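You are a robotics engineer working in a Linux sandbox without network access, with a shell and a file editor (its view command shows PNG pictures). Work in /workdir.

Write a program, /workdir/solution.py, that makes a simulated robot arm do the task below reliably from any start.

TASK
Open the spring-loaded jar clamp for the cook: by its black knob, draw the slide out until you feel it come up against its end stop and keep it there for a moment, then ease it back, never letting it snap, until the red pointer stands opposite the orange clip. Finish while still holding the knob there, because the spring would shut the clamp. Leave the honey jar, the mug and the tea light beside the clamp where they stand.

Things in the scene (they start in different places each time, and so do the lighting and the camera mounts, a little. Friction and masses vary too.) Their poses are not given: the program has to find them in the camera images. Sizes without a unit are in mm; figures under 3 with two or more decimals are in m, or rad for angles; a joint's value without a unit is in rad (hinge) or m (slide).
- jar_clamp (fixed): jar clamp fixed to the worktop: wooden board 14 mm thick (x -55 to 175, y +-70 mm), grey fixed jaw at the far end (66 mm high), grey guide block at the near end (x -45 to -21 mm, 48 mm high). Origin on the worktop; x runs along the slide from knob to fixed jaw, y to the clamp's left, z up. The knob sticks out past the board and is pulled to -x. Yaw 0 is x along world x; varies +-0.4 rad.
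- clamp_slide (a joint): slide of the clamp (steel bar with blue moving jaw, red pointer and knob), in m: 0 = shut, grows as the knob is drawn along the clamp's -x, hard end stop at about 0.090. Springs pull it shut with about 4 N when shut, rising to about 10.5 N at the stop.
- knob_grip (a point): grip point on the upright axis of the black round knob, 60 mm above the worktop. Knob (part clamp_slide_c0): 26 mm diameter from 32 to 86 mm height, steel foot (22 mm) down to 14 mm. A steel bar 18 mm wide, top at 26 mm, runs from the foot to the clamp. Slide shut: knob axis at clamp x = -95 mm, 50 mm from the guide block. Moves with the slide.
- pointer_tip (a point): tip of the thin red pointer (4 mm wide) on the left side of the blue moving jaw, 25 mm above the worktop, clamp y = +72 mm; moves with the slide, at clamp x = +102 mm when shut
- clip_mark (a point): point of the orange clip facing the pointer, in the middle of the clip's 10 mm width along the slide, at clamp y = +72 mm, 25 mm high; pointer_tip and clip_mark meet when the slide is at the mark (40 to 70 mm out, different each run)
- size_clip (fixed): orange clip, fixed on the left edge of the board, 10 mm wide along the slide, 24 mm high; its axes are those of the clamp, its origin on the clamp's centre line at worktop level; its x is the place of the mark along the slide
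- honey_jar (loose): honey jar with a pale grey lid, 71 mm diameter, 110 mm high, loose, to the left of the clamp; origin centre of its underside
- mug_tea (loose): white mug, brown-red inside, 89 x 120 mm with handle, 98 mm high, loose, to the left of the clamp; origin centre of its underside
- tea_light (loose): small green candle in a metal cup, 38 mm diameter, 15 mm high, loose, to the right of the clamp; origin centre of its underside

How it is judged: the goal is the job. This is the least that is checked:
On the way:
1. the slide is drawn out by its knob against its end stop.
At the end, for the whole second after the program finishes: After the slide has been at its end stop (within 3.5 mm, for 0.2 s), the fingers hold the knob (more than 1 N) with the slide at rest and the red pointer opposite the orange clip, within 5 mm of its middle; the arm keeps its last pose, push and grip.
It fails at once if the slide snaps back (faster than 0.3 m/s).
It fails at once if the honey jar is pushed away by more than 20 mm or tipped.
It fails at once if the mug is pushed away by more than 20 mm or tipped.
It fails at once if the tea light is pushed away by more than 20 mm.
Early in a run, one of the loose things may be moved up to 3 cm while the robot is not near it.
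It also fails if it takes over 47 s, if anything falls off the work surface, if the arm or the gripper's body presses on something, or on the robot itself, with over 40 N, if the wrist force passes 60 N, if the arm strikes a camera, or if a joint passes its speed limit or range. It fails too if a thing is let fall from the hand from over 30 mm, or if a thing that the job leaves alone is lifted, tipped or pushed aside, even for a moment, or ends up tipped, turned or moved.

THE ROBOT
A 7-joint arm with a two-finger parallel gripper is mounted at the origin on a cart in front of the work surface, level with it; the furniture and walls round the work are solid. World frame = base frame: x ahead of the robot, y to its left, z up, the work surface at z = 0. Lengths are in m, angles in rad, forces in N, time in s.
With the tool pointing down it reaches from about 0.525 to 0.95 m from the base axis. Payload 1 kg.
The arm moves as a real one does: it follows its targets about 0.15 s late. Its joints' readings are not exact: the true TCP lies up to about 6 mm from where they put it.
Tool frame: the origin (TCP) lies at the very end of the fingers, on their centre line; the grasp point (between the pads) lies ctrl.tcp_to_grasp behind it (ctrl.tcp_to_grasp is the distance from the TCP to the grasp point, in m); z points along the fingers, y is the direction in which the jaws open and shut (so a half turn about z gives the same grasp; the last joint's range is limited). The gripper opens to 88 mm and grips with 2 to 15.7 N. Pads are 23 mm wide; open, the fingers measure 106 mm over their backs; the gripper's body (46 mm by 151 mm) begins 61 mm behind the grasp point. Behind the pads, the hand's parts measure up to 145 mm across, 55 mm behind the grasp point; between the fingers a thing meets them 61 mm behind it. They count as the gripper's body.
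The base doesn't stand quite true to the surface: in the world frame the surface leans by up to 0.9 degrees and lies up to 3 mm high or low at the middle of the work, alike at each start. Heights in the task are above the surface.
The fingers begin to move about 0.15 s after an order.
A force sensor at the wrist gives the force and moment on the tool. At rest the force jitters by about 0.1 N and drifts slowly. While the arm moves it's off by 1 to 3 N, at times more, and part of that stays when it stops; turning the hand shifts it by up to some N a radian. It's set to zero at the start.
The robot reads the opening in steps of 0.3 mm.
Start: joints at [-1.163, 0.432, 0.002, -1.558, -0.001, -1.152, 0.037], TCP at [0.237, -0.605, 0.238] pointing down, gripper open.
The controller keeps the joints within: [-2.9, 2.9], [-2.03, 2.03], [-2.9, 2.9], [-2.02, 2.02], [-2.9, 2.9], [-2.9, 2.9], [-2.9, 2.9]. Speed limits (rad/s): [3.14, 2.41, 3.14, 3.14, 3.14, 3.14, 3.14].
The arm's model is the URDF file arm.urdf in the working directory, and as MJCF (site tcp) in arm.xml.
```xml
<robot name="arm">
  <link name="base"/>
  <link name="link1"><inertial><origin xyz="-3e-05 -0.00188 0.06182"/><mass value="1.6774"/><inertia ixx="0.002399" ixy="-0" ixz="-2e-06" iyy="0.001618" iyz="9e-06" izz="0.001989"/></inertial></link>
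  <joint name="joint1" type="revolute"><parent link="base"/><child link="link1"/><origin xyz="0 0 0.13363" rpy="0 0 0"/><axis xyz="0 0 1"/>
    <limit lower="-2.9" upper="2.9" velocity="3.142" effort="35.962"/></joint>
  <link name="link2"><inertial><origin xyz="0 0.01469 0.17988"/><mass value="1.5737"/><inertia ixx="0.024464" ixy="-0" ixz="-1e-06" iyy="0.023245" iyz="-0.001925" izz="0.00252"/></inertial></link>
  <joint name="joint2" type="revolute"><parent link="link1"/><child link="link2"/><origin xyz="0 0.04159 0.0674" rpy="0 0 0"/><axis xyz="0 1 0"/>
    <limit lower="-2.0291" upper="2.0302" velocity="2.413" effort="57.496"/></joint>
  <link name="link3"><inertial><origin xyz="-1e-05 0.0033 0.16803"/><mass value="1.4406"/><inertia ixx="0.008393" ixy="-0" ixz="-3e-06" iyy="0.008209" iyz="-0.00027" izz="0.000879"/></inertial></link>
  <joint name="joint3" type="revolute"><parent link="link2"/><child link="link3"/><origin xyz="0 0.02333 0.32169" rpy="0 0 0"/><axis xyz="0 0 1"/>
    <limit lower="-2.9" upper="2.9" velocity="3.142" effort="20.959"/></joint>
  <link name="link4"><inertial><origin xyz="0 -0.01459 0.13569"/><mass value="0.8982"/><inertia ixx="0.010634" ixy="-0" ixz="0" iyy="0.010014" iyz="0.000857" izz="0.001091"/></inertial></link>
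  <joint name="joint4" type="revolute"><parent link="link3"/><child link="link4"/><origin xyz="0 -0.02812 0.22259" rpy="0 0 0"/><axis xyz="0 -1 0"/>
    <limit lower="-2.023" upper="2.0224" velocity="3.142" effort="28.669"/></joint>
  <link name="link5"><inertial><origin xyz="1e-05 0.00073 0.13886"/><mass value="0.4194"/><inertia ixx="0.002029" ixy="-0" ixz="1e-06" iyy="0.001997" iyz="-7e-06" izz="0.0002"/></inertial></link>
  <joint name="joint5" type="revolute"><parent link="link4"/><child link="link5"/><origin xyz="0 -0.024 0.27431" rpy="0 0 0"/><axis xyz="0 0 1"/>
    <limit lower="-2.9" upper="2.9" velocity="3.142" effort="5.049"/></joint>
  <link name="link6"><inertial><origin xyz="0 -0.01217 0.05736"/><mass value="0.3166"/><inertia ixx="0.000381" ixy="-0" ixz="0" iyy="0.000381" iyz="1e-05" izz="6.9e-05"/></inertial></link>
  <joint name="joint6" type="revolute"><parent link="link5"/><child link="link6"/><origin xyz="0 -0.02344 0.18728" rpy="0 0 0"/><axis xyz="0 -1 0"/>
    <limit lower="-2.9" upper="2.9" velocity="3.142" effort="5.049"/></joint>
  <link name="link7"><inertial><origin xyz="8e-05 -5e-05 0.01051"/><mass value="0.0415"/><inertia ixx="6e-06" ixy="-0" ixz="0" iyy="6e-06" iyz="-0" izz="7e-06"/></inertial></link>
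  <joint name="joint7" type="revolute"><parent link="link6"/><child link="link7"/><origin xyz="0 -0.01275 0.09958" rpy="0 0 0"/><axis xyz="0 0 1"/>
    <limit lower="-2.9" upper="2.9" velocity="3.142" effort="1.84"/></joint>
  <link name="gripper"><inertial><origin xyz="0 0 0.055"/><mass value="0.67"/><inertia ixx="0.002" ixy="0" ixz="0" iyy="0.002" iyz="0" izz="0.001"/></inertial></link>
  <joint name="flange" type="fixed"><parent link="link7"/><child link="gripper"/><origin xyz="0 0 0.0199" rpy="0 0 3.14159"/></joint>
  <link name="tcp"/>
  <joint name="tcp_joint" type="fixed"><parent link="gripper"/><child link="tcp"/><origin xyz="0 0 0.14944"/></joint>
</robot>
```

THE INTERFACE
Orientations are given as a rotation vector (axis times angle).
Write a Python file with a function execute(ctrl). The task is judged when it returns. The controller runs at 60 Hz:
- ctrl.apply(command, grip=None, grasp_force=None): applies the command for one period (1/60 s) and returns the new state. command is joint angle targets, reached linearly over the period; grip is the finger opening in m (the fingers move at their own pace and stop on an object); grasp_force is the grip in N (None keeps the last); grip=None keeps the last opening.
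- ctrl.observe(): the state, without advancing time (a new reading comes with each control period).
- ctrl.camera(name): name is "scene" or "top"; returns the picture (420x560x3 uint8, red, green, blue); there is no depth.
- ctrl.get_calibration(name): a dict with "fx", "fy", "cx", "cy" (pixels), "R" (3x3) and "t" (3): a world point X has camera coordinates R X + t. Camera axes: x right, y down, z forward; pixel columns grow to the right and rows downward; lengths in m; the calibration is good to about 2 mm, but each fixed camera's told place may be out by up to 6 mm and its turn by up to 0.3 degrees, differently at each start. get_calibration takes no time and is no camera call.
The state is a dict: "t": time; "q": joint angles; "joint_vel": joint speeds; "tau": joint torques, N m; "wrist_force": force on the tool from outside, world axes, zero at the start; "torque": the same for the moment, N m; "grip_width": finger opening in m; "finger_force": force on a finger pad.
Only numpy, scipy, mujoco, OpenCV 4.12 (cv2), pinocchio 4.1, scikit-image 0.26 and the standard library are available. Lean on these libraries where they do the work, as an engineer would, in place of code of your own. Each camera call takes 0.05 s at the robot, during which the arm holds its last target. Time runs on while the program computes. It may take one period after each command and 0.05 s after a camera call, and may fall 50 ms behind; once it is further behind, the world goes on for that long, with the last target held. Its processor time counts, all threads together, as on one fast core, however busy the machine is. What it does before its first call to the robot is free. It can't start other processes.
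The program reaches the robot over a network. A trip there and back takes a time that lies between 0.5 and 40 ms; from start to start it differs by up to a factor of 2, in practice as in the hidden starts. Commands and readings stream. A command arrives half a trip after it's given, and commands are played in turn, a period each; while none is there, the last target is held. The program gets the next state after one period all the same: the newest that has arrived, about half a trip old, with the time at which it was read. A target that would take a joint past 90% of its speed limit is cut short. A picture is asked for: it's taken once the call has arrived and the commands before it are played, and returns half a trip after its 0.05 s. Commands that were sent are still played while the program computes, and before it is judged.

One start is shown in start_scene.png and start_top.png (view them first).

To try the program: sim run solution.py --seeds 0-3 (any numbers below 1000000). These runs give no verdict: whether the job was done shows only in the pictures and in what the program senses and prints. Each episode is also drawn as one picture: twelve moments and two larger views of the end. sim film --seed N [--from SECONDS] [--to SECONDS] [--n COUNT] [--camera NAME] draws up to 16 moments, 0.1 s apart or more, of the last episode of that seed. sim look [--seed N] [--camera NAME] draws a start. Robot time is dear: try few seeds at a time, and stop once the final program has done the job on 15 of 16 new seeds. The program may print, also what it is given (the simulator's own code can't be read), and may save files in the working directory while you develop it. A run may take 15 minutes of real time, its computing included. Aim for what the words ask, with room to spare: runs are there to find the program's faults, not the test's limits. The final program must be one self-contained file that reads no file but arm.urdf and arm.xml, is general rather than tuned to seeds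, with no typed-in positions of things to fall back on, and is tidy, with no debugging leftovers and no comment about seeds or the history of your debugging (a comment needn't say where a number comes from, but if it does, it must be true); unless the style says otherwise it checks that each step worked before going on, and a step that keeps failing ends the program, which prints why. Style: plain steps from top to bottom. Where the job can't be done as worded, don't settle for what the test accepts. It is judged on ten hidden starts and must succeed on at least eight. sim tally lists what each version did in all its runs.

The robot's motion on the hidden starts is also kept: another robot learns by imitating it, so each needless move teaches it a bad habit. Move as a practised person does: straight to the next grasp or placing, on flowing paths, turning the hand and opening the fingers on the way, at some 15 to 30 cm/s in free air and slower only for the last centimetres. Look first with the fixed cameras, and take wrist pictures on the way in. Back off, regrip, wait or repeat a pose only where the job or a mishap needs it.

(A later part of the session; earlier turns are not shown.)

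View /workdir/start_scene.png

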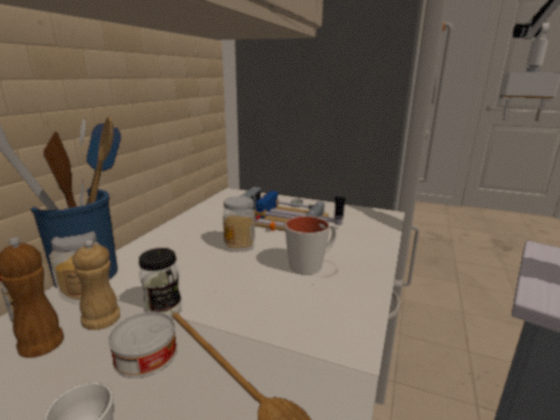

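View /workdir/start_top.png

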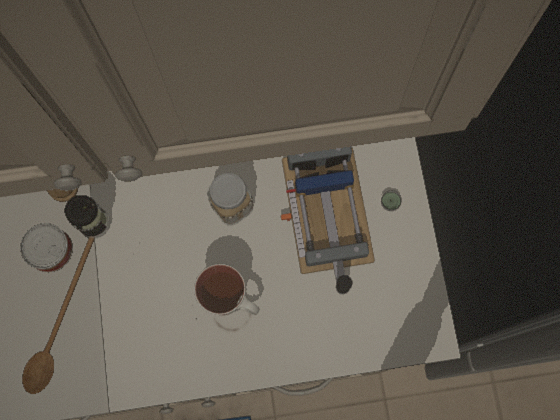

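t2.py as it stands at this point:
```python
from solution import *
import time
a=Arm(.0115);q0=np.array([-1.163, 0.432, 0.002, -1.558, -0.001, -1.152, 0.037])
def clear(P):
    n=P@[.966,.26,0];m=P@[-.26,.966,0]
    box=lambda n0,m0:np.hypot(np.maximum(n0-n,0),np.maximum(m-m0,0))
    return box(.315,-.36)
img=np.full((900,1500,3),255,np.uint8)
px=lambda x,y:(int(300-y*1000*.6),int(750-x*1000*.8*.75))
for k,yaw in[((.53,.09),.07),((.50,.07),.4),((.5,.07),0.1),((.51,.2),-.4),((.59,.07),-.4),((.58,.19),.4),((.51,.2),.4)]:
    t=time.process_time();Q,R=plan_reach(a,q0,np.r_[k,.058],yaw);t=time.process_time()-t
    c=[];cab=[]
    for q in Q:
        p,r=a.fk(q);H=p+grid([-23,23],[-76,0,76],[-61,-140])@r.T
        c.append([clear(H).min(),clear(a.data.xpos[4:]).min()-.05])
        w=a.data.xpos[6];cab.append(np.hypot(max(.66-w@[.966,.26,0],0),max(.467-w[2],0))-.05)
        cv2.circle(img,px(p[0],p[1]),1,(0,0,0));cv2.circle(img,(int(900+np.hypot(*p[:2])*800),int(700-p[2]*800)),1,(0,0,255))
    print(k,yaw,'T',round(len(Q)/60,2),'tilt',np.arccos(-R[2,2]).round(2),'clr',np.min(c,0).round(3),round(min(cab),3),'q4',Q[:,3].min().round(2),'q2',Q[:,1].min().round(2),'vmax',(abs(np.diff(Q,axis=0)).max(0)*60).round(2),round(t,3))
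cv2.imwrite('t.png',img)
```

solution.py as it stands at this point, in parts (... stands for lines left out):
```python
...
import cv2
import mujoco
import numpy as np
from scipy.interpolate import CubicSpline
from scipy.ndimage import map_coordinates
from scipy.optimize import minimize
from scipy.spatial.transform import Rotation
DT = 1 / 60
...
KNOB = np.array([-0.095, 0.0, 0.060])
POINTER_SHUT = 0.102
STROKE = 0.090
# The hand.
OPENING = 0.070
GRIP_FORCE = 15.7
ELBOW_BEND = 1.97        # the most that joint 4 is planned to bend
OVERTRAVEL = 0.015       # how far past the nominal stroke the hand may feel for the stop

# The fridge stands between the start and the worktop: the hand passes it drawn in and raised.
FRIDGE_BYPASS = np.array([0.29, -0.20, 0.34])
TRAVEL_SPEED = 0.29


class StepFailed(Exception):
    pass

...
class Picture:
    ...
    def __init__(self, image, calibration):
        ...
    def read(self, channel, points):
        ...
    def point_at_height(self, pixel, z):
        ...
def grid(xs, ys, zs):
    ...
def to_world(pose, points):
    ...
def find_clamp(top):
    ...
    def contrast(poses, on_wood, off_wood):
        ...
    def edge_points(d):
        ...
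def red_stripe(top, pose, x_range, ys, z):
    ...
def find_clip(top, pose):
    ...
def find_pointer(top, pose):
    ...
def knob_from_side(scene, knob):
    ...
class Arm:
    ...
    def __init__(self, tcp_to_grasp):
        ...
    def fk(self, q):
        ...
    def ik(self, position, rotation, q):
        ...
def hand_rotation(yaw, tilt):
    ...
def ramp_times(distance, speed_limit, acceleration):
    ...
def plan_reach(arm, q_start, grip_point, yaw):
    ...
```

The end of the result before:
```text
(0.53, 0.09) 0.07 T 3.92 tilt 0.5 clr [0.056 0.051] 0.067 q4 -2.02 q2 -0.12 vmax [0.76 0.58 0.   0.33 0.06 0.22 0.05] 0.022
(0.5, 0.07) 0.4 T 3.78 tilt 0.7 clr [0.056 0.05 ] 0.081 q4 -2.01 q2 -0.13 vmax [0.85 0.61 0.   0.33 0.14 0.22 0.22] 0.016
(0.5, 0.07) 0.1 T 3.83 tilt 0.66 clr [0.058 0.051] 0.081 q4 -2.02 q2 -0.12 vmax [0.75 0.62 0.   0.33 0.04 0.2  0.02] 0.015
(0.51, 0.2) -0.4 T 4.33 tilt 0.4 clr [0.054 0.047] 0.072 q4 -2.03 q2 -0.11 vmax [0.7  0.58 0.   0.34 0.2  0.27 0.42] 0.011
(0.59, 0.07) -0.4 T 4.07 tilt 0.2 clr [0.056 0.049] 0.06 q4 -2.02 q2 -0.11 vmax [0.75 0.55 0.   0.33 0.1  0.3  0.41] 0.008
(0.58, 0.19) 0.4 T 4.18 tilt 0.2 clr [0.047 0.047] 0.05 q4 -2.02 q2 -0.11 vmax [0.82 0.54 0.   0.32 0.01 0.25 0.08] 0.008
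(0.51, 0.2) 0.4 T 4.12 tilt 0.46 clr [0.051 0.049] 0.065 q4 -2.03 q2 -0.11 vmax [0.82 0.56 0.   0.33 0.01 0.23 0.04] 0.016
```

```bash
cd /workdir; sed -i 's/\[0.29, -0.20, 0.34\]/[0.29, -0.20, 0.365]/' solution.py; python t2.py; cat solution.py exp_tail.py > exp.py; sim run exp.py --seeds 0-1 --film; ls pics | grep -v look
cat > pl.py <<'E'
from solution import *
import pickle,glob,sys
np.set_printoptions(precision=1,suppress=True,linewidth=200)
a=Arm(.0115)
d=pickle.load(open(sorted(glob.glob('data/e*.pkl'))[int(sys.argv[1])],'rb'))
y=d['pose'][2];C=Rotation.from_euler('z',y).as_matrix()
for i,(ph,q,s) in enumerate(d['L']):
    if i%(20 if ph==0 else 6)==0: print(ph,'%.2f'%s['t'],(a.fk(q)[0]-d['knob'])@C*1e3,(a.fk(s['q'])[0]-d['knob'])@C*1e3,'F',s['wrist_force']@C,'w %.1f ff %.1f'%(s['grip_width']*1e3,s['finger_force']),(q-s['q'])*1e3)
E
python pl.py -1
```

```text
(0.53, 0.09) 0.07 T 4.0 tilt 0.5 clr [0.055 0.051] 0.067 q4 -1.98 q2 -0.13 vmax [0.75 0.58 0.   0.3  0.06 0.23 0.05] 0.025
(0.5, 0.07) 0.4 T 3.87 tilt 0.7 clr [0.055 0.05 ] 0.079 q4 -1.98 q2 -0.14 vmax [0.83 0.6  0.   0.32 0.14 0.2  0.21] 0.024
(0.5, 0.07) 0.1 T 3.92 tilt 0.66 clr [0.057 0.051] 0.08 q4 -1.98 q2 -0.13 vmax [0.73 0.62 0.   0.32 0.04 0.2  0.02] 0.022
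(0.51, 0.2) -0.4 T 4.4 tilt 0.4 clr [0.054 0.047] 0.072 q4 -1.99 q2 -0.13 vmax [0.7  0.58 0.   0.29 0.19 0.29 0.42] 0.015
(0.59, 0.07) -0.4 T 4.15 tilt 0.2 clr [0.055 0.049] 0.06 q4 -1.98 q2 -0.13 vmax [0.74 0.55 0.   0.29 0.1  0.31 0.41] 0.009
(0.58, 0.19) 0.4 T 4.25 tilt 0.2 clr [0.047 0.047] 0.05 q4 -1.99 q2 -0.13 vmax [0.82 0.54 0.   0.28 0.01 0.26 0.08] 0.007
(0.51, 0.2) 0.4 T 4.2 tilt 0.46 clr [0.05  0.049] 0.065 q4 -1.99 q2 -0.13 vmax [0.81 0.56 0.   0.3  0.01 0.23 0.04] 0.021
seed 0: ran (15.47 s, 0.05 s of it while the program computed)
  peaks (forces smoothed over 0.04 s; joint_speed as a share of its limit): {'wrist_N': 14.74, 'joint_speed': 0.23}
  printed:
    [ 0.65686235  0.10440623 -0.38969453] [0.5649707  0.13810118 0.06      ] [-0.00729866 -0.00435655 -0.        ] 0.05469329086443328 0.10137218644289271
    tilt 0.23999999999999977
    off [ 1.07094880e-04 -3.13878629e-06 -1.24150795e-04 -3.31371352e-06
      1.82150638e-04  4.64755050e-05  1.11669384e-05]
    stop 0.11500000000000006 0.011422851928223433
    end 0.047000000000000305 0.06166283023119657 0.05474420234362039
seed 1: ran (15.05 s, 0.08 s of it while the program computed)
  peaks (forces smoothed over 0.04 s; joint_speed as a share of its limit): {'wrist_N': 15.75, 'joint_speed': 0.3}
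  printed:
    [0.64182729 0.20152928 0.35690807] [0.55377513 0.16887337 0.06      ] [0.00174743 0.00097287 0.        ] 0.03964346650719267 0.10129122437212522
    tilt 0.3200000000000001
    off [ 1.71812378e-03 -3.97968453e-06 -2.62602464e-05  7.21205002e-06
      1.41777848e-04  3.13413642e-05  8.45936687e-07]
    stop 0.11500000000000006 0.011676386211126513
    end 0.062333333333333706 0.04812386019302633 0.0396289983825529
seed 0 drawn, picture: /workdir/pics/film_6_0.png
seed 1 drawn, picture: /workdir/pics/film_6_1.png
2 run
film_6_0.png
film_6_1.png
part_0_0.png
0 0.17 [ -18.9 -811.2  182.2] [ -18.5 -811.9  181.5] F [-0.9  0.7  0.7] w 87.9 ff 0.0 [ 0.5 -1.2 -0.1 -0.4 -0.2 -2.  -0.2]
0 0.51 [ -23.6 -781.8  202.7] [ -19.7 -802.7  186.2] F [-1.3  0.  -0.4] w 70.8 ff 0.0 [ 21.6 -42.1  -0.2 -25.1  -4.1 -16.5  -7.4]
0 0.84 [ -43.2 -705.6  248.8] [ -31.7 -740.   230.4] F [-0.5 -1.   0.3] w 70.1 ff 0.0 [ 36.9 -61.9  -0.3 -41.7  -6.2 -29.7 -12.9]
0 1.18 [ -73.  -621.7  286.2] [ -57.9 -657.4  274.6] F [-0.4 -0.8  0.4] w 70.1 ff 0.0 [ 45.5 -59.6  -0.  -43.8  -5.1 -29.8  -8.6]
0 1.51 [-105.7 -533.5  307.7] [ -90.7 -570.8  304.2] F [-0.5  0.8 -0.4] w 70.1 ff 0.0 [ 64.1 -50.9   0.5 -43.3  -1.8 -25.7   4.4]
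0 1.84 [-125.4 -439.4  308. ] [-120.1 -481.9  314.3] F [-1.   0.2 -0.1] w 70.1 ff 0.0 [ 93.6 -22.2   8.8 -33.9   8.  -10.9  35. ]
0 2.17 [-119.7 -344.8  289.7] [-124.1 -386.6  303. ] F [-3.  -1.1  0.1] w 70.1 ff 0.0 [ 99.3  20.8   9.  -12.7  15.7  11.7  60.3]
0 2.51 [-109.3 -252.6  262.7] [-113.9 -294.2  281.3] F [-2.5 -2.2 -0.8] w 70.1 ff 0.0 [88.1 47.7  8.9 -0.4 17.1 23.  62.8]
0 2.84 [-104.5 -162.7  227.8] [-109.8 -204.9  246.3] F [-2.2 -1.3  0.6] w 70.1 ff 0.0 [74.  60.2  8.8 17.6 16.4 29.6 56.6]
0 3.17 [-102.5  -78.3  180.9] [-106.4 -117.8  205.8] F [-2.2 -1.4 -0.4] w 70.1 ff 0.0 [56.4 72.2  7.9 24.2 14.6 35.9 44.5]
0 3.51 [-86.5 -11.7 114.4] [-100.7  -36.8  149.2] F [-1.6  0.3 -0.5] w 70.1 ff 0.0 [20.5 87.5 -1.  31.8  8.5 44.1 16.5]
0 3.84 [-37.3   0.9  44.1] [-64.5   3.1  75. ] F [-1.5  0.4  0.9] w 70.1 ff 0.0 [-30.4  70.4  -1.9  30.7  -1.4  32.8 -23.5]
0 4.17 [-8.7 -0.1 10.7] [-21.4   0.9  26.2] F [-1.2 -2.2  0.6] w 70.1 ff 0.0 [-13.2  35.2  -0.6  18.9  -0.6  11.7 -10.8]
1 4.47 [-0. -0. -0.] [-3.5  0.6  3.8] F [-1.8 -0.3  0. ] w 70.1 ff 0.0 [-2.9  8.8 -1.2  5.2 -0.3  3.2 -2.8]
1 4.58 [-0. -0. -0.] [-1.6  0.7  1.1] F [-2.  -0.7  0.2] w 70.1 ff 0.0 [-1.   2.8 -1.4  1.8 -0.4  1.1 -1. ]
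1 4.67 [-0. -0. -0.] [-0.6  0.4  0.4] F [-2.1 -1.1  0.4] w 70.1 ff 0.0 [-0.1  0.9 -1.1  0.6 -0.1  0.4 -0.3]
1 4.78 [-0. -0. -0.] [-0.3  0.3  0.2] F [-2.2 -1.1  0.6] w 70.1 ff 0.0 [ 0.   0.5 -0.7  0.1 -0.1  0.2 -0.1]
1 4.88 [-0. -0. -0.] [-0.1  0.2  0.2] F [-2.2 -1.   0.5] w 70.1 ff 0.0 [ 0.1  0.3 -0.4  0.  -0.1  0.1 -0. ]
1 4.97 [-0. -0. -0.] [-0.   0.1  0.1] F [-2.2 -1.   0.4] w 70.1 ff 0.0 [ 0.1  0.2 -0.2 -0.  -0.1  0.1 -0. ]
1 5.08 [-0. -0. -0.] [-0.   0.1  0.1] F [-2.1 -1.   0.4] w 70.1 ff 0.0 [ 0.1  0.2 -0.1 -0.  -0.1  0.   0. ]
2 5.17 [ 0. -0. -0.] [-0.   0.   0.1] F [-2.3 -1.1  0.5] w 70.1 ff 0.0 [ 0.1  0.1 -0.1 -0.  -0.2  0.   0. ]
2 5.28 [ 0. -0. -0.] [ 0. -0.  0.] F [-2.2 -1.1  0.6] w 70.1 ff 0.0 [ 0.1  0.1 -0.1 -0.   0.1  0.   0. ]
2 5.38 [-0. -0. -0.] [ 0. -0. -0.] F [-2.3 -0.8  0.6] w 70.1 ff 0.0 [ 0.1  0.  -0.1 -0.   0.1  0.  -0. ]
2 5.47 [-0.  0. -0.] [ 0. -0. -0.] F [-2.2 -0.9  0.6] w 70.1 ff 0.0 [ 0.1 -0.  -0.1 -0.   0.2  0.1  0. ]
2 5.58 [-0.  0. -0.] [ 0. -0. -0.] F [-2.2 -0.9  0.5] w 70.1 ff 0.0 [ 0.1 -0.  -0.2  0.   0.2  0.1  0. ]
2 5.67 [-0.  0. -0.] [ 0. -0. -0.] F [-2.1 -0.9  0.7] w 70.1 ff 0.0 [ 0.1 -0.  -0.2 -0.   0.3  0.1  0. ]
2 5.78 [-0.  0.  0.] [ 0. -0. -0.] F [-2.1 -1.   0.7] w 70.1 ff 0.0 [ 0.2 -0.  -0.2  0.   0.3  0.1  0. ]
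3 5.98 [-0.  0.  0.] [ 0.  -0.1 -0. ] F [-2.2 -0.9  0.7] w 70.1 ff 0.0 [ 0.1 -0.1  0.  -0.   0.3  0.1  0. ]
3 6.08 [-0.  0.  0.] [ 0.2 -0.3 -0. ] F [-2.2 -0.7  0.4] w 65.5 ff 0.0 [ 0.2 -0.   0.3 -0.   0.3  0.1  0. ]
3 6.18 [-0.  0.  0.] [ 0.2 -0.2 -0. ] F [-2.2 -0.8  0.6] w 47.4 ff 0.0 [ 0.1 -0.1  0.3  0.   0.3 -0.2  0. ]
3 6.28 [-0.  0.  0.] [ 0.2  4.2 -0.1] F [-3.   4.  -0.8] w 27.0 ff 2.5 [-1.2 -0.5 -2.3 -2.  -7.  -5.5 -3.2]
3 6.38 [-0.  0.  0.] [ 0.1  4.8 -0.1] F [-2.6  3.1  1. ] w 25.7 ff 15.7 [-3.4 -1.3 -2.1 -3.3 -3.3 -4.  -3.1]
3 6.48 [-0.  0.  0.] [ 0.1  4.8 -0.1] F [-1.  -0.4 -0.7] w 25.7 ff 15.6 [-6.5 -1.1 -1.5 -3.   3.  -4.9 -7.9]
3 6.58 [-0.  0.  0.] [ 0.1  4.8 -0.1] F [-0.4 -0.4 -1.9] w 25.7 ff 15.6 [-7.  -0.8 -1.1 -2.7  3.5 -5.7 -8.7]
3 6.68 [-0.  0.  0.] [ 0.1  4.8 -0.1] F [-0.2  0.7 -1.1] w 25.7 ff 15.7 [-6.7 -0.9 -0.6 -2.8  1.1 -5.5 -7.7]
3 6.78 [-0.  0.  0.] [ 0.1  4.8 -0.1] F [-1.6  1.1 -0.6] w 25.7 ff 15.7 [-6.2 -1.1 -0.5 -3.  -0.1 -5.1 -7.4]
3 6.88 [-0.  0.  0.] [ 0.1  4.8 -0.1] F [-1.5  1.5 -0.2] w 25.7 ff 15.7 [-6.  -1.1 -0.7 -3.  -0.2 -4.9 -7.2]
4 7.08 [-5.  0.  0.] [ 0.1  4.8 -0.1] F [-1.3  1.2 -0.9] w 25.7 ff 15.7 [ -1.5  -6.4  -0.8 -13.5   1.8   0.5  -4.2]
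4 7.18 [-10.   0.   0.] [ 0.1  4.8 -0.2] F [-0.7  1.9  1.4] w 25.7 ff 15.7 [  3.1 -11.2  -0.7 -23.    3.    4.1  -1.2]
4 7.28 [-15.   0.   0.] [-0.1  4.7 -0.1] F [3.6 3.7 1. ] w 26.0 ff 15.8 [  7.  -13.1  -0.3 -28.    4.3  -0.6  -0.1]
4 7.38 [-20.   0.   0.] [-4.7  4.7 -0.1] F [3.1 3.7 1.8] w 26.0 ff 15.8 [  7.8 -13.3  -0.4 -28.5   4.1  -0.4   0.5]
4 7.48 [-25.   0.   0.] [-9.7  4.6 -0.1] F [3.5 3.9 1.1] w 26.0 ff 15.8 [  8.  -13.2  -0.4 -28.3   4.4  -0.5   0.5]
4 7.58 [-30.   0.   0.] [-13.8   4.6  -0. ] F [4.4 4.2 0.7] w 26.0 ff 15.8 [  8.8 -13.3  -0.3 -28.9   4.8  -1.5   0.3]
4 7.68 [-35.   0.   0.] [-18.4   4.5   0. ] F [3.4 3.6 1.1] w 26.0 ff 15.8 [  9.2 -13.3  -0.2 -29.    5.2  -2.    0.3]
4 7.78 [-40.   0.   0.] [-22.7   4.5   0.1] F [4.5 4.9 0.5] w 26.0 ff 15.8 [ 10.1 -13.3  -0.2 -29.4   5.5  -2.9   0.2]
4 7.88 [-45.   0.   0.] [-26.9   4.4   0.1] F [4.6 4.9 1.2] w 26.0 ff 15.9 [ 11.2 -13.4  -0.3 -29.9   5.9  -3.8   0.2]
4 7.98 [-50.   0.   0.] [-31.2   4.4   0.1] F [4.4 4.1 0.3] w 26.0 ff 15.9 [ 11.9 -13.4  -0.3 -30.3   6.6  -4.7  -0.1]
4 8.08 [-55.   0.   0.] [-35.3   4.4   0.2] F [5.1 5.3 0. ] w 26.0 ff 15.9 [ 12.8 -13.6  -0.3 -31.    7.6  -5.4  -0.2]
4 8.18 [-60.   0.   0.] [-38.8   4.3   0.2] F [ 5.2  5.4 -1.1] w 26.0 ff 15.9 [ 14.4 -14.2  -0.3 -32.5   8.7  -6.5  -0.5]
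4 8.28 [-65.   0.   0.] [-41.9   4.3   0.3] F [ 5.9  5.3 -2.2] w 26.0 ff 15.9 [ 15.9 -14.9  -0.2 -34.5  10.9  -7.6  -1. ]
4 8.38 [-70.   0.   0.] [-45.7   4.2   0.3] F [ 5.7  4.6 -1.9] w 26.0 ff 15.9 [ 16.3 -15.4   0.  -35.7  13.7  -8.2  -1.7]
4 8.48 [-75.   0.   0.] [-49.9   4.2   0.4] F [ 6.2  4.7 -2.4] w 26.0 ff 15.9 [ 16.7 -15.6   0.6 -36.4  14.5  -8.7  -1.7]
4 8.58 [-80.   0.   0.] [-53.8   4.2   0.4] F [ 6.5  5.  -4. ] w 26.0 ff 15.9 [ 17.3 -16.    1.3 -37.4  15.4  -9.3  -1.8]
4 8.68 [-81.5   0.    0. ] [-57.9   4.1   0.4] F [ 6.8  4.4 -4. ] w 26.0 ff 15.9 [ 14.3 -13.2   1.7 -32.   14.6 -12.7  -3.7]
4 8.78 [-83.   0.   0.] [-60.4   4.1   0.5] F [ 7.4  5.2 -3.7] w 26.0 ff 15.9 [ 13.  -11.8   1.9 -29.6  14.2 -14.3  -4.7]
4 8.88 [-84.5   0.    0. ] [-61.9   4.1   0.5] F [ 6.9  5.  -3.9] w 26.0 ff 15.9 [ 12.9 -11.5   2.2 -29.2  14.3 -15.3  -4.9]
4 8.98 [-86.   0.   0.] [-63.3   4.1   0.5] F [ 7.   4.5 -3.4] w 26.0 ff 15.9 [ 12.9 -11.4   2.3 -29.1  14.3 -15.6  -5. ]
4 9.08 [-87.5   0.    0. ] [-64.6   4.    0.5] F [ 6.8  4.2 -3.6] w 26.0 ff 15.9 [ 13.1 -11.4   2.4 -29.1  14.5 -15.9  -5. ]
4 9.18 [-89.   0.   0.] [-65.9   4.    0.5] F [ 7.3  4.7 -3.8] w 26.0 ff 15.9 [ 13.2 -11.4   2.6 -29.3  14.6 -16.1  -5.1]
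4 9.28 [-90.5   0.    0. ] [-67.2   4.    0.5] F [ 7.4  4.8 -3.7] w 26.0 ff 15.9 [ 13.3 -11.5   2.7 -29.4  14.8 -16.2  -5.1]
4 9.38 [-92.   0.   0.] [-68.5   4.    0.6] F [ 7.6  5.  -3.8] w 26.0 ff 15.9 [ 13.5 -11.5   2.9 -29.5  14.9 -16.4  -5.1]
4 9.48 [-93.5   0.    0. ] [-69.8   4.    0.6] F [ 7.6  4.8 -4. ] w 26.0 ff 15.9 [ 13.6 -11.5   3.  -29.6  15.1 -16.7  -5. ]
4 9.58 [-95.   0.   0.] [-71.1   4.    0.6] F [ 7.8  4.9 -4.2] w 26.0 ff 15.9 [ 13.7 -11.5   3.2 -29.7  15.3 -16.9  -5.1]
4 9.68 [-96.5   0.    0. ] [-72.4   4.    0.6] F [ 8.   4.6 -4.1] w 26.0 ff 15.9 [ 13.9 -11.5   3.3 -29.8  15.4 -17.   -5.1]
4 9.78 [-98.   0.   0.] [-73.8   3.9   0.6] F [ 7.9  4.6 -4.4] w 26.0 ff 15.9 [ 14.  -11.6   3.5 -29.9  15.6 -17.2  -5.1]
4 9.88 [-99.5   0.    0. ] [-75.1   3.9   0.6] F [ 8.   4.5 -4.3] w 26.0 ff 15.9 [ 14.1 -11.6   3.6 -30.   15.7 -17.4  -5.1]
4 9.98 [-101.    0.    0.] [-76.4   3.9   0.6] F [ 7.6  4.7 -4.4] w 26.0 ff 15.9 [ 14.3 -11.6   3.8 -30.1  15.9 -17.6  -5.2]
4 10.08 [-102.5    0.     0. ] [-77.6   3.9   0.7] F [ 8.1  5.2 -4.5] w 26.0 ff 15.8 [ 14.3 -11.6   4.1 -30.3  15.9 -18.   -5. ]
4 10.18 [-104.    0.    0.] [-78.8   3.9   0.7] F [ 8.1  5.4 -4.7] w 26.0 ff 15.9 [ 14.4 -11.7   4.5 -30.5  16.  -18.2  -5. ]
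4 10.28 [-105.5    0.     0. ] [-80.1   3.9   0.7] F [ 8.4  4.8 -4.9] w 26.0 ff 15.9 [ 14.4 -11.7   4.8 -30.6  16.  -18.4  -5. ]
4 10.38 [-107.    0.    0.] [-81.4   3.9   0.7] F [ 8.4  5.1 -5. ] w 26.0 ff 15.9 [ 14.5 -11.8   5.2 -30.8  16.1 -18.7  -5. ]
4 10.48 [-108.5    0.     0. ] [-82.6   3.8   0.7] F [ 8.7  5.5 -5. ] w 26.0 ff 15.9 [ 14.5 -11.8   5.6 -30.9  16.1 -18.9  -5. ]
4 10.58 [-110.    0.    0.] [-83.9   3.8   0.7] F [ 8.5  5.4 -4.9] w 26.0 ff 15.9 [ 14.5 -11.9   6.  -31.1  16.1 -19.2  -5. ]
4 10.68 [-111.5    0.     0. ] [-85.1   3.8   0.7] F [ 9.   5.5 -4.7] w 26.0 ff 15.9 [ 14.6 -11.9   6.4 -31.3  16.2 -19.6  -4.9]
4 10.78 [-113.    0.    0.] [-86.3   3.8   0.7] F [ 8.4  5.1 -5.2] w 26.0 ff 15.8 [ 14.6 -12.    6.8 -31.4  16.2 -19.8  -4.8]
4 10.88 [-114.5    0.     0. ] [-87.6   3.8   0.8] F [ 8.7  5.6 -5.1] w 26.0 ff 15.8 [ 14.7 -12.    7.2 -31.6  16.3 -20.1  -4.8]
5 10.98 [-115.    0.    0.] [-88.8   3.8   0.8] F [ 9.1  5.7 -5.7] w 26.0 ff 15.8 [ 13.5 -11.2   7.5 -30.   15.8 -21.3  -5.5]
5 11.08 [-115.    0.    0.] [-89.7   3.8   0.8] F [ 8.9  5.5 -6. ] w 26.0 ff 15.8 [ 12.5 -10.4   7.6 -28.5  15.5 -22.   -6. ]
5 11.18 [-115.    0.    0.] [-89.7   3.8   0.8] F [ 8.8  5.7 -5.9] w 26.0 ff 15.8 [ 12.2 -10.2   7.8 -28.2  15.3 -22.5  -6.3]
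5 11.28 [-115.    0.    0.] [-89.8   3.8   0.8] F [ 8.8  5.6 -5.9] w 26.0 ff 15.8 [ 12.1 -10.1   7.9 -28.1  15.3 -22.6  -6.3]
5 11.38 [-115.    0.    0.] [-89.8   3.8   0.8] F [ 8.7  5.6 -5.9] w 26.0 ff 15.8 [ 12.1 -10.1   7.9 -28.1  15.3 -22.6  -6.4]
5 11.48 [-115.    0.    0.] [-89.8   3.8   0.8] F [ 8.8  5.7 -5.9] w 26.0 ff 15.8 [ 12.1 -10.1   7.9 -28.1  15.3 -22.6  -6.4]
5 11.58 [-115.    0.    0.] [-89.8   3.7   0.8] F [ 8.8  5.6 -5.9] w 26.0 ff 15.8 [ 12.1 -10.1   7.9 -28.1  15.3 -22.6  -6.4]
6 11.79 [-111.    0.    0.] [-89.8   3.8   0.8] F [ 8.9  5.7 -6.1] w 26.0 ff 15.8 [  7.2  -6.4   7.9 -20.9  13.3 -26.6  -9.3]
6 11.89 [-107.    0.    0.] [-89.8   3.8   0.8] F [ 8.8  5.4 -6.6] w 26.0 ff 15.8 [  2.6  -2.6   7.7 -13.8  11.3 -30.3 -12.1]
6 11.99 [-103.    0.    0.] [-89.    3.8   0.8] F [ 8.1  5.1 -8.5] w 26.0 ff 15.9 [  0.5   0.5   5.8  -8.1  10.2 -33.1 -13.9]
6 12.09 [-99.   0.   0.] [-88.1   3.8   0.8] F [ 7.7  5.6 -8.2] w 26.0 ff 15.8 [ -0.6   2.9   3.2  -3.3   9.1 -33.6 -14.3]
6 12.19 [-95.   0.   0.] [-85.4   3.8   0.8] F [ 7.6  5.6 -8.7] w 26.0 ff 15.8 [ -1.6   3.9   2.8  -1.2   8.1 -34.2 -14.3]
6 12.29 [-91.   0.   0.] [-81.6   3.9   0.8] F [ 7.1  6.3 -8.9] w 26.0 ff 15.8 [ -1.9   4.    2.8  -1.    7.9 -34.5 -14.4]
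6 12.39 [-87.   0.   0.] [-78.5   3.9   0.7] F [ 6.2  6.5 -8.4] w 26.0 ff 15.8 [ -2.4   4.4   2.4  -0.    7.2 -34.  -14.1]
6 12.49 [-83.   0.   0.] [-75.    3.9   0.7] F [ 6.5  7.2 -8. ] w 26.0 ff 15.8 [ -2.7   4.6   2.2   0.5   6.7 -33.9 -13.9]
6 12.59 [-79.   0.   0.] [-71.6   3.9   0.6] F [ 6.4  7.  -7.6] w 26.0 ff 15.8 [ -3.    4.8   2.1   1.2   5.9 -33.5 -13.5]
6 12.69 [-75.   0.   0.] [-68.2   4.    0.6] F [ 6.2  6.1 -7.6] w 26.0 ff 15.8 [ -3.3   4.9   1.9   1.7   4.7 -32.9 -12.8]
6 12.79 [-71.   0.   0.] [-64.7   4.    0.6] F [ 5.7  6.8 -7.4] w 26.0 ff 15.8 [ -3.5   5.    1.9   2.1   3.7 -32.5 -12.2]
6 12.89 [-67.   0.   0.] [-61.3   4.1   0.6] F [ 5.7  5.9 -7.2] w 26.0 ff 15.8 [ -3.7   5.1   1.8   2.6   2.6 -32.  -11.5]
6 12.99 [-63.   0.   0.] [-57.8   4.1   0.5] F [ 6.   5.5 -6.9] w 26.0 ff 15.8 [ -4.    5.2   1.7   3.1   1.8 -31.5 -10.9]
6 13.09 [-59.   0.   0.] [-54.5   4.2   0.5] F [ 5.7  6.3 -6.6] w 26.0 ff 15.8 [ -4.9   5.3   1.7   3.7   1.7 -30.7 -10.8]
6 13.19 [-55.   0.   0.] [-51.3   4.2   0.5] F [ 5.1  5.8 -6. ] w 26.0 ff 15.8 [ -5.7   5.5   1.8   4.4   1.3 -29.8 -10.5]
6 13.29 [-51.   0.   0.] [-47.9   4.2   0.4] F [ 5.1  5.1 -6.7] w 26.0 ff 15.8 [ -6.2   5.6   1.8   4.9   0.8 -29.2 -10.2]
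6 13.39 [-47.   0.   0.] [-44.6   4.3   0.4] F [ 4.9  5.1 -5.9] w 26.0 ff 15.8 [ -6.9   5.8   1.8   5.5   0.5 -28.5  -9.9]
7 13.49 [-47.   0.   0.] [-41.4   4.3   0.4] F [ 3.8  5.1 -5.8] w 26.0 ff 15.8 [ -3.5   2.2   1.8  -1.2   1.5 -24.6  -7.6]
7 13.59 [-47.   0.   0.] [-39.9   4.3   0.4] F [ 4.5  5.1 -5.8] w 26.0 ff 15.8 [ -2.    0.7   1.8  -4.1   1.8 -22.9  -6.5]
7 13.69 [-47.   0.   0.] [-39.8   4.3   0.4] F [ 4.4  4.9 -5.5] w 26.0 ff 15.8 [ -2.    0.3   1.9  -4.8   2.  -21.9  -6.1]
7 13.79 [-47.   0.   0.] [-39.8   4.3   0.4] F [ 4.3  4.7 -5.6] w 26.0 ff 15.8 [ -1.9   0.2   1.9  -4.9   2.1 -21.6  -6.1]
7 13.89 [-47.   0.   0.] [-39.8   4.3   0.4] F [ 4.4  4.9 -5.7] w 26.0 ff 15.8 [ -1.9   0.2   1.9  -5.    2.1 -21.6  -6.1]
7 13.99 [-47.   0.   0.] [-39.8   4.3   0.4] F [ 4.4  4.8 -5.5] w 26.0 ff 15.8 [ -1.9   0.2   1.9  -5.    2.1 -21.6  -6.1]
```

```bash
cd /workdir; cat > im.py <<'E'
import pickle,glob,sys,cv2,numpy as np
o=[]
for f in sorted(glob.glob('data/e*.pkl'))[-2:]:
    I=pickle.load(open(f,'rb'))['I']
    o.append(np.hstack([cv2.resize(I[t+'top'][130:330,230:390,::-1],None,fx=2.5,fy=2.5,interpolation=cv2.INTER_CUBIC) for t in '1234']))
    o.append(np.hstack([cv2.resize(I[t+'scene'][160:250,285:385,::-1],None,fx=4,fy=4,interpolation=cv2.INTER_CUBIC) for t in '1234']))
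cv2.imwrite('t.png',(np.vstack(o)*1.3).clip(0,255).astype(np.uint8))
E
python im.py
```

View /workdir/t.png

View /workdir/pics/film_6_0.png

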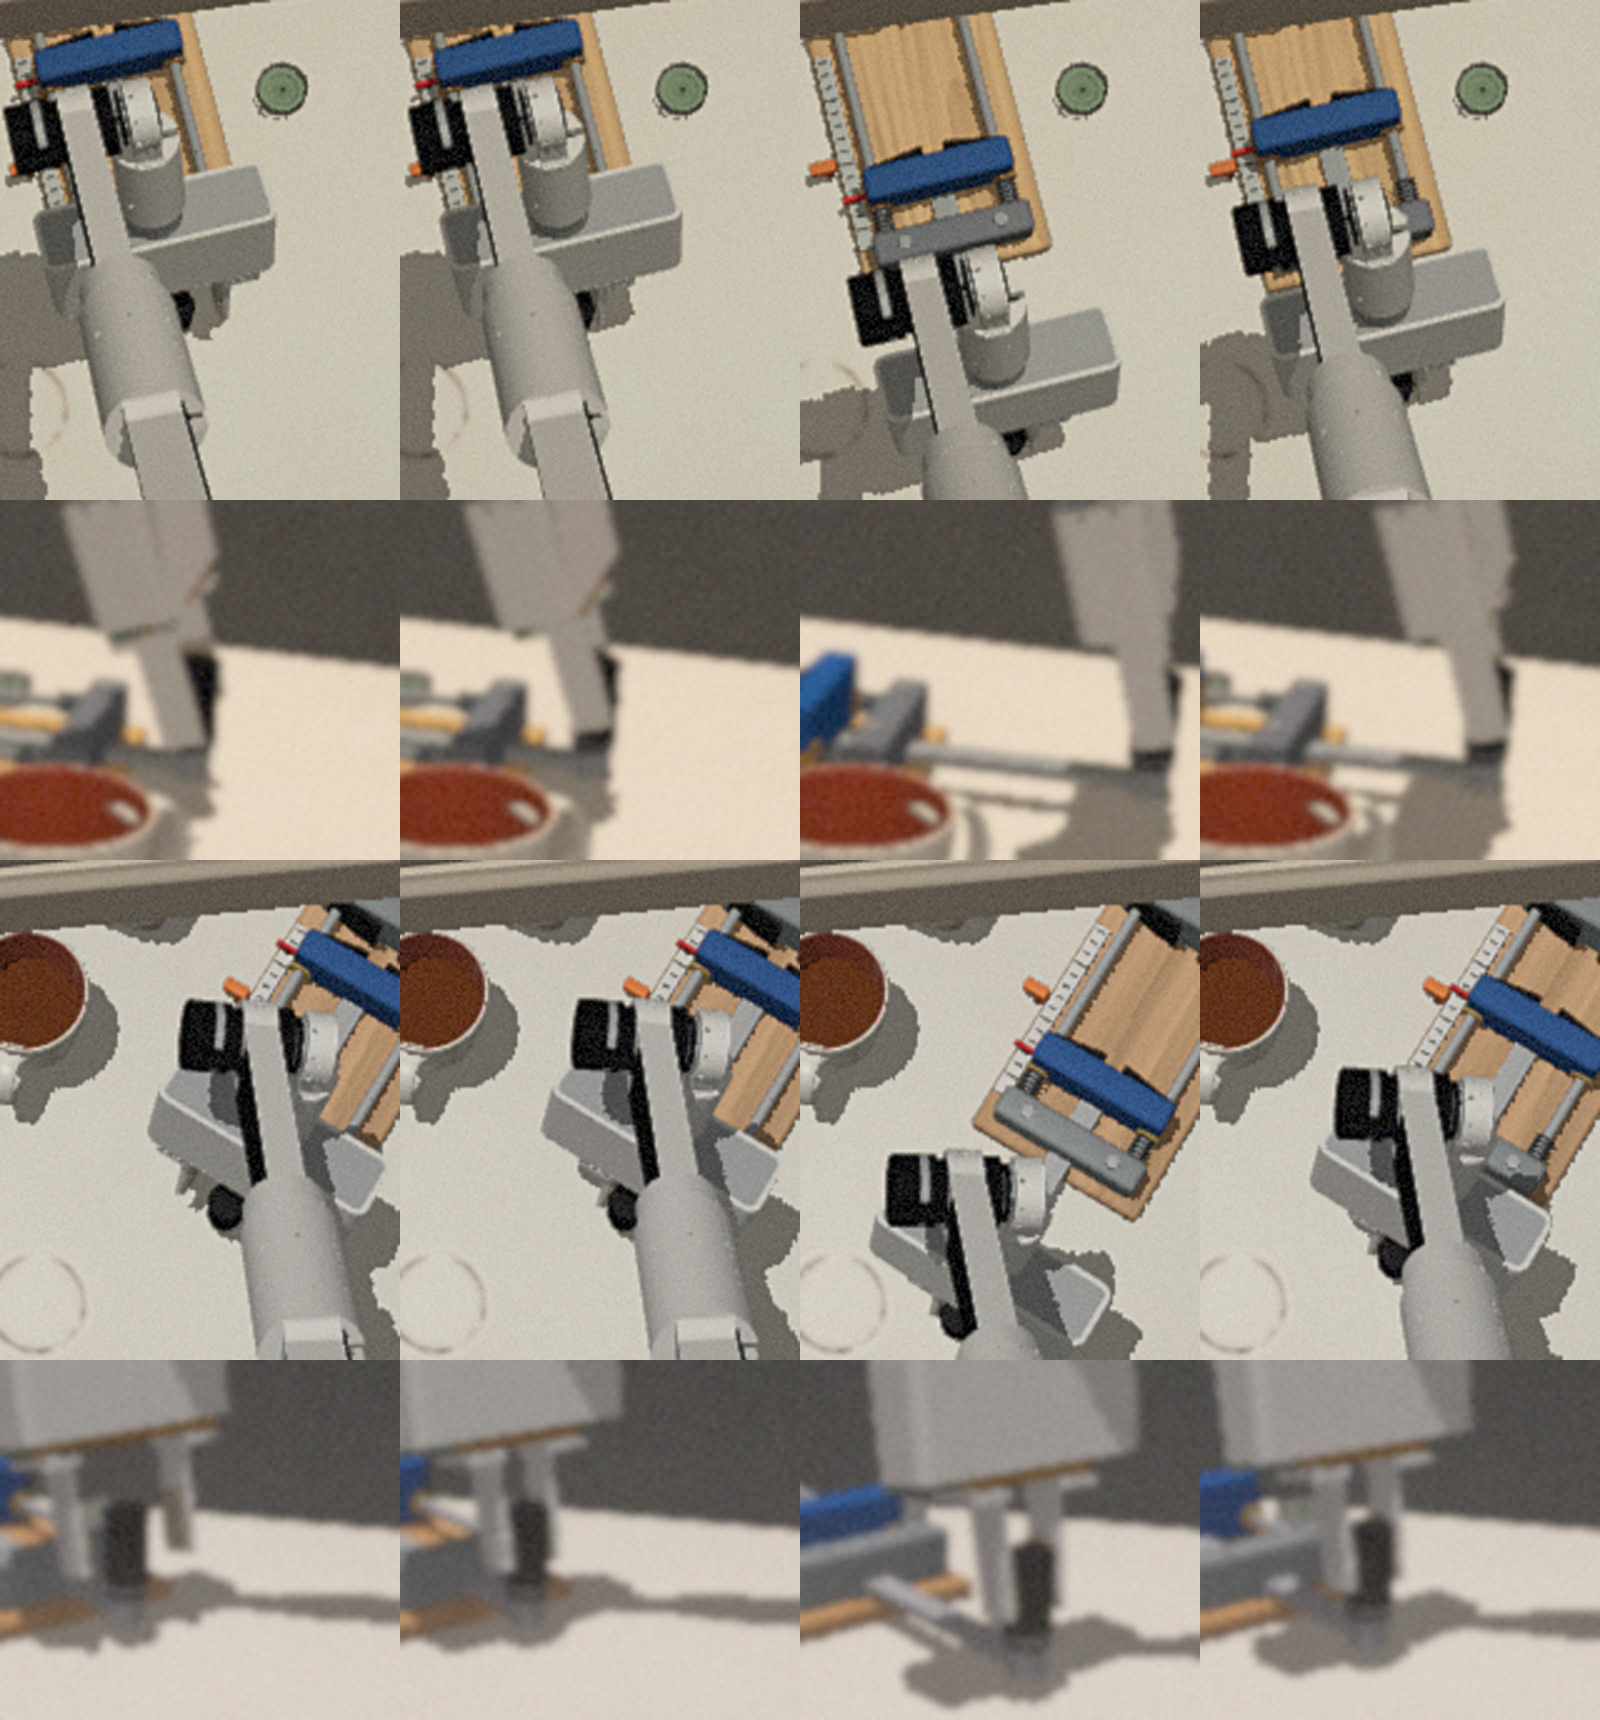

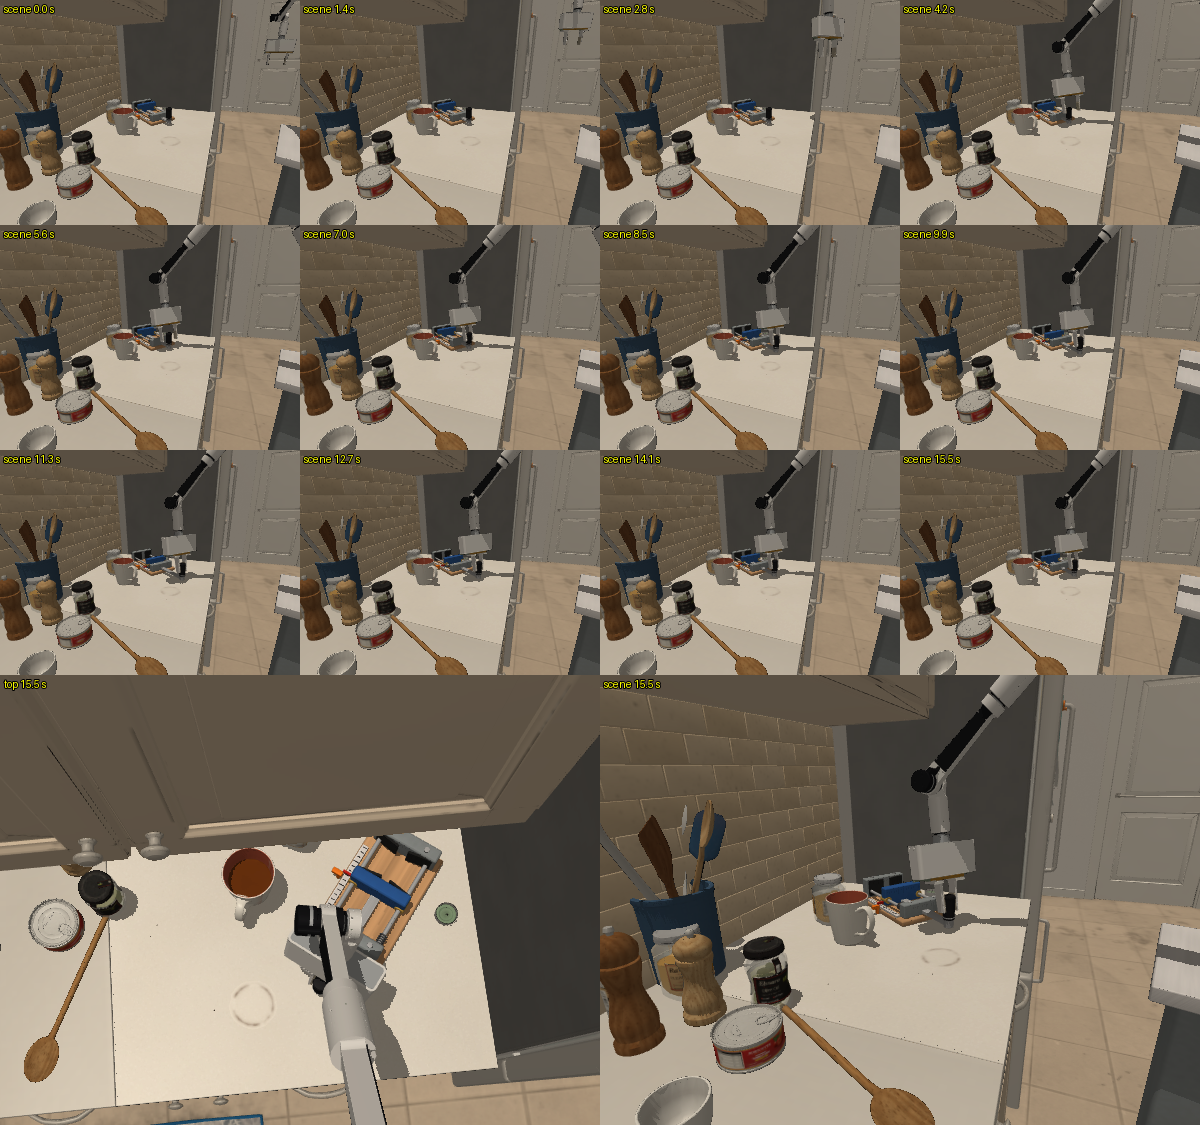

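```bash
cd /workdir; cat > st.py <<'E'
from solution import *
import pickle,glob
np.set_printoptions(precision=2,suppress=True,linewidth=200)
a=Arm(.0115)
for f in sorted(glob.glob('data/e*.pkl')):
    d=pickle.load(open(f,'rb'));L=d['L']
    f0=np.mean([s['wrist_force'] for p,q,s in L if p==2],0);m0=np.mean([s['torque'] for p,q,s in L if p==2],0)
    X=[];T=[];JF=[]
    for i,(p,q,s) in enumerate(L):
        if p in(2,3,5,7) and L[i-25][0]==p:
            a.data.qvel[:]=0;a.fk(s['q']);mujoco.mj_forward(a.model,a.data);J=np.zeros((6,7));mujoco.mj_jacSite(a.model,a.data,J[:3],J[3:],0)
            X.append(q-s['q']);T.append(s['tau']-a.data.qfrc_bias);JF.append(-J[:3].T@(s['wrist_force']-f0))
            if i+1==len(L) or L[i+1][0]!=p: print(p,X[-1]*1e3,T[-1],JF[-1],s['torque']-m0)
    X,T,JF=map(np.array,(X,T,JF))
    print('kp',np.array([np.polyfit(X[:,j],T[:,j],1)[0] for j in range(7)]))
E
python st.py; python pl.py -2 | awk '$1>=3' | awk 'NR%2==0' | cut -c1-110
```

```text
2 [ 2.04 -0.04  0.01  0.02  0.32  0.05 -0.01] [ 1.52  4.97 -0.79  2.1  -0.16  0.27  0.07] [ 0.02 -0.21  0.01  0.21 -0.01  0.03 -0.  ] [-0.    0.01 -0.  ]
3 [ 0.62 -0.76  8.22 -0.05  7.28 -2.03  5.09] [ 1.44  3.2   0.22  1.99  0.44 -0.02  0.06] [ 0.82 -0.92  0.66  0.19  0.29 -0.23 -0.  ] [-0.14 -0.13  0.05]
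5 [ -0.17  -7.35   8.69 -31.12  11.03 -28.55   1.72] [ 0.74 -6.66  1.9  -7.4   0.95 -2.71  0.03] [ 2.58 -1.85  1.55 -6.55  1.49 -3.83  0.  ] [-0.06 -2.21  0.32]
7 [  1.47   2.55   7.69  -4.23   8.82 -25.28   2.67] [ 1.85  2.35  1.77 -1.27  1.1  -3.04  0.1 ] [ 1.95 -2.9   1.16 -2.74  0.91 -2.38 -0.  ] [-0.07 -1.59  0.28]
kp [ 267.65 1113.98  195.74  296.05   82.53  114.27    1.51]
2 [ 0.15 -0.03 -0.18  0.01  0.32  0.06  0.03] [-1.03  4.86 -0.86  2.08 -0.18  0.25 -0.08] [ 0.03  0.08  0.03 -0.06  0.01 -0.01 -0.  ] [ 0.01 -0.01 -0.01]
3 [-5.96 -1.12 -0.73 -3.02 -0.22 -4.94 -7.15] [-0.97  4.3  -0.79  1.13 -0.07 -0.37 -0.1 ] [-0.89 -0.2  -0.99 -0.95 -0.34 -0.51  0.  ] [ 0.1  -0.2  -0.05]
5 [ 12.11 -10.12   7.87 -28.08  15.27 -22.61  -6.37] [ 3.01 -6.57 -0.03 -6.78  0.71 -2.3  -0.11] [ 1.33 -1.55  0.43 -6.18  0.43 -3.53 -0.  ] [-0.23 -1.7  -0.37]
7 [ -1.93   0.17   1.86  -4.97   2.09 -21.56  -6.07] [-1.43  2.64 -0.02 -1.78 -0.07 -2.78 -0.24] [-0.23 -2.18 -0.89 -3.65 -0.12 -2.47  0.  ] [-0.08 -1.3  -0.23]
kp [ 222.78 1072.85   92.43  303.6    52.23  126.1     5.01]
3 6.02 [ 0.1  1.  -0. ] [ 0.1  0.9 -0. ] F [ 1.2  2.6 -0.2] w 66.5 ff 0.0 [ 0.1 -0.  -0.1  0.   0.3  0.   0. ]
3 6.22 [ 0.1  1.  -0. ] [ 0.1 -4.   0.1] F [ 1.6 -0.8 -0.3] w 28.7 ff 2.0 [-0.3 -0.6  3.   0.4 15.7 -0.7  0.1]
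3 6.42 [ 0.1  1.  -0. ] [-0.1 -5.5  0.1] F [ 1.8  2.3 -1.1] w 25.7 ff 15.7 [ 0.7 -0.8 10.6 -0.4  1.4 -2.5  7.1
3 6.62 [ 0.1  1.  -0. ] [-0.1 -5.5  0.1] F [ 1.6  0.9 -2.3] w 25.7 ff 15.7 [ 0.5 -0.7  8.   0.1  8.2 -2.2  4.1
3 6.82 [ 0.1  1.  -0. ] [-0.1 -5.5  0.1] F [ 1.7  1.1 -1.8] w 25.7 ff 15.7 [ 0.6 -0.8  8.2 -0.   7.3 -2.   5.1
4 7.13 [-9.9  1.  -0. ] [-0.1 -5.5  0. ] F [2.2 1.1 1.3] w 25.7 ff 15.7 [  0.4 -12.8   8.3 -24.9   6.9   8.5  
4 7.33 [-19.9   1.   -0. ] [-5.6 -5.5  0.1] F [ 5.4 -0.5  0.3] w 25.7 ff 15.7 [  0.4 -14.3   8.1 -30.5   6.9  
4 7.53 [-29.9   1.   -0. ] [-14.6  -5.5   0.2] F [ 6.7 -1.  -0.8] w 25.7 ff 15.7 [  0.2 -14.1   8.3 -31.2   7.
4 7.73 [-39.9   0.9  -0. ] [-23.5  -5.6   0.4] F [ 7.5 -1.7 -0.2] w 25.7 ff 15.7 [ -0.  -14.    8.4 -32.    8.
4 7.93 [-49.9   0.9  -0. ] [-32.5  -5.7   0.5] F [ 8.1 -2.3 -0.9] w 25.7 ff 15.7 [ -0.3 -14.    8.6 -32.8   8.
4 8.13 [-59.9   0.9  -0. ] [-41.4  -5.7   0.6] F [ 9.4 -2.2 -1.7] w 25.7 ff 15.7 [ -0.5 -13.8   8.8 -33.7   8.
4 8.33 [-69.9   0.9  -0. ] [-50.3  -5.8   0.8] F [ 9.3 -2.8 -2. ] w 25.7 ff 15.7 [ -0.7 -13.7   9.  -34.5   9.
4 8.53 [-79.9   0.9  -0. ] [-58.8  -5.9   0.9] F [ 9.8 -2.7 -3.1] w 25.7 ff 15.7 [ -0.8 -13.9   9.2 -36.1   9.
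4 8.73 [-82.9   0.9  -0. ] [-64.8  -5.9   1. ] F [10.5 -3.2 -4.2] w 25.7 ff 15.7 [ -0.5  -8.8   9.1 -27.1   9.
4 8.93 [-85.9   0.9  -0. ] [-66.4  -5.9   1. ] F [10.3 -2.8 -5.2] w 25.7 ff 15.7 [ -0.4  -9.    9.  -28.6   9.
4 9.13 [-88.9   0.9  -0. ] [-68.7  -5.9   1.1] F [10.7 -3.2 -5.1] w 25.7 ff 15.7 [ -0.3  -9.3   9.  -29.7   9.
4 9.33 [-91.9   0.9  -0. ] [-71.2  -6.    1.1] F [10.9 -3.  -5.2] w 25.7 ff 15.7 [ -0.3  -9.4   9.  -30.2   9.
4 9.53 [-94.9   0.8  -0. ] [-73.8  -6.    1.2] F [11.  -3.  -5.5] w 25.7 ff 15.7 [ -0.3  -9.4   9.  -30.6   9.
4 9.73 [-97.9   0.8  -0. ] [-76.5  -6.    1.2] F [11.6 -3.3 -5.3] w 25.7 ff 15.7 [ -0.3  -9.4   9.  -31.   10.
4 9.93 [-100.9    0.8   -0. ] [-79.   -6.    1.2] F [11.5 -3.2 -5.9] w 25.7 ff 15.7 [ -0.3  -9.4   9.  -31.4  
4 10.13 [-103.9    0.8   -0. ] [-81.7  -6.    1.3] F [11.9 -3.6 -5.7] w 25.7 ff 15.7 [ -0.3  -9.4   9.  -31.8 
4 10.33 [-106.9    0.8   -0. ] [-84.3  -6.    1.3] F [12.1 -3.9 -6.1] w 25.7 ff 15.7 [ -0.3  -9.4   8.9 -32.1 
4 10.53 [-109.9    0.8   -0. ] [-86.9  -6.1   1.4] F [12.3 -3.6 -6.3] w 25.7 ff 15.7 [ -0.3  -9.4   9.  -32.6 
4 10.73 [-112.9    0.8   -0. ] [-89.5  -6.1   1.4] F [12.3 -3.7 -6.5] w 25.7 ff 15.7 [ -0.3  -9.3   9.  -32.9 
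5 10.93 [-114.9    0.8   -0. ] [-90.3  -6.1   1.4] F [13.9 -3.8 -7.3] w 25.7 ff 15.7 [ -0.2  -8.4   8.8 -32.6 
5 11.13 [-114.9    0.8   -0. ] [-90.3  -6.1   1.4] F [14.5 -3.8 -7.7] w 25.7 ff 15.7 [ -0.2  -7.4   8.7 -31.2 
5 11.33 [-114.9    0.8   -0. ] [-90.3  -6.1   1.4] F [14.5 -3.8 -7.8] w 25.7 ff 15.7 [ -0.2  -7.3   8.7 -31.1 
5 11.53 [-114.9    0.8   -0. ] [-90.3  -6.1   1.4] F [14.6 -3.9 -7.7] w 25.7 ff 15.7 [ -0.2  -7.3   8.7 -31.1 
6 11.85 [-106.9    0.8   -0. ] [-90.3  -6.1   1.5] F [13.7 -3.9 -8.4] w 25.7 ff 15.7 [  0.2   2.1   8.8 -12.4 
6 12.05 [-98.9   0.8  -0. ] [-90.2  -6.1   1.5] F [11.7 -4.  -8.8] w 25.7 ff 15.7 [  0.5   8.5   8.9   2.1  10
6 12.25 [-90.9   0.9  -0. ] [-84.1  -6.1   1.4] F [10.9 -2.8 -8.9] w 25.7 ff 15.7 [  0.8   9.7   8.7   5.5  10
6 12.45 [-82.9   0.9  -0. ] [-77.3  -6.    1.3] F [10.3 -2.8 -8.2] w 25.7 ff 15.7 [  1.    9.8   8.5   6.9   9
6 12.65 [-74.9   0.9  -0. ] [-70.3  -6.    1.2] F [ 9.9 -2.2 -7.7] w 25.7 ff 15.7 [  1.2   9.9   8.3   8.1   9
6 12.85 [-66.9   0.9  -0. ] [-63.2  -5.9   1.1] F [ 9.6 -1.9 -8.1] w 25.7 ff 15.7 [  1.3   9.9   8.1   9.2   9
7 13.05 [-62.3   0.9  -0. ] [-56.2  -5.9   1. ] F [ 8.8 -1.5 -7.2] w 25.7 ff 15.7 [  1.5   6.1   7.8   2.4   8
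7 13.25 [-62.3   0.9  -0. ] [-53.9  -5.8   0.9] F [ 8.9 -1.6 -7.5] w 25.7 ff 15.7 [  1.5   2.9   7.7  -3.7   8
7 13.45 [-62.3   0.9  -0. ] [-53.7  -5.9   0.9] F [ 8.7 -1.9 -7.6] w 25.7 ff 15.7 [  1.5   2.6   7.7  -4.2   8
```

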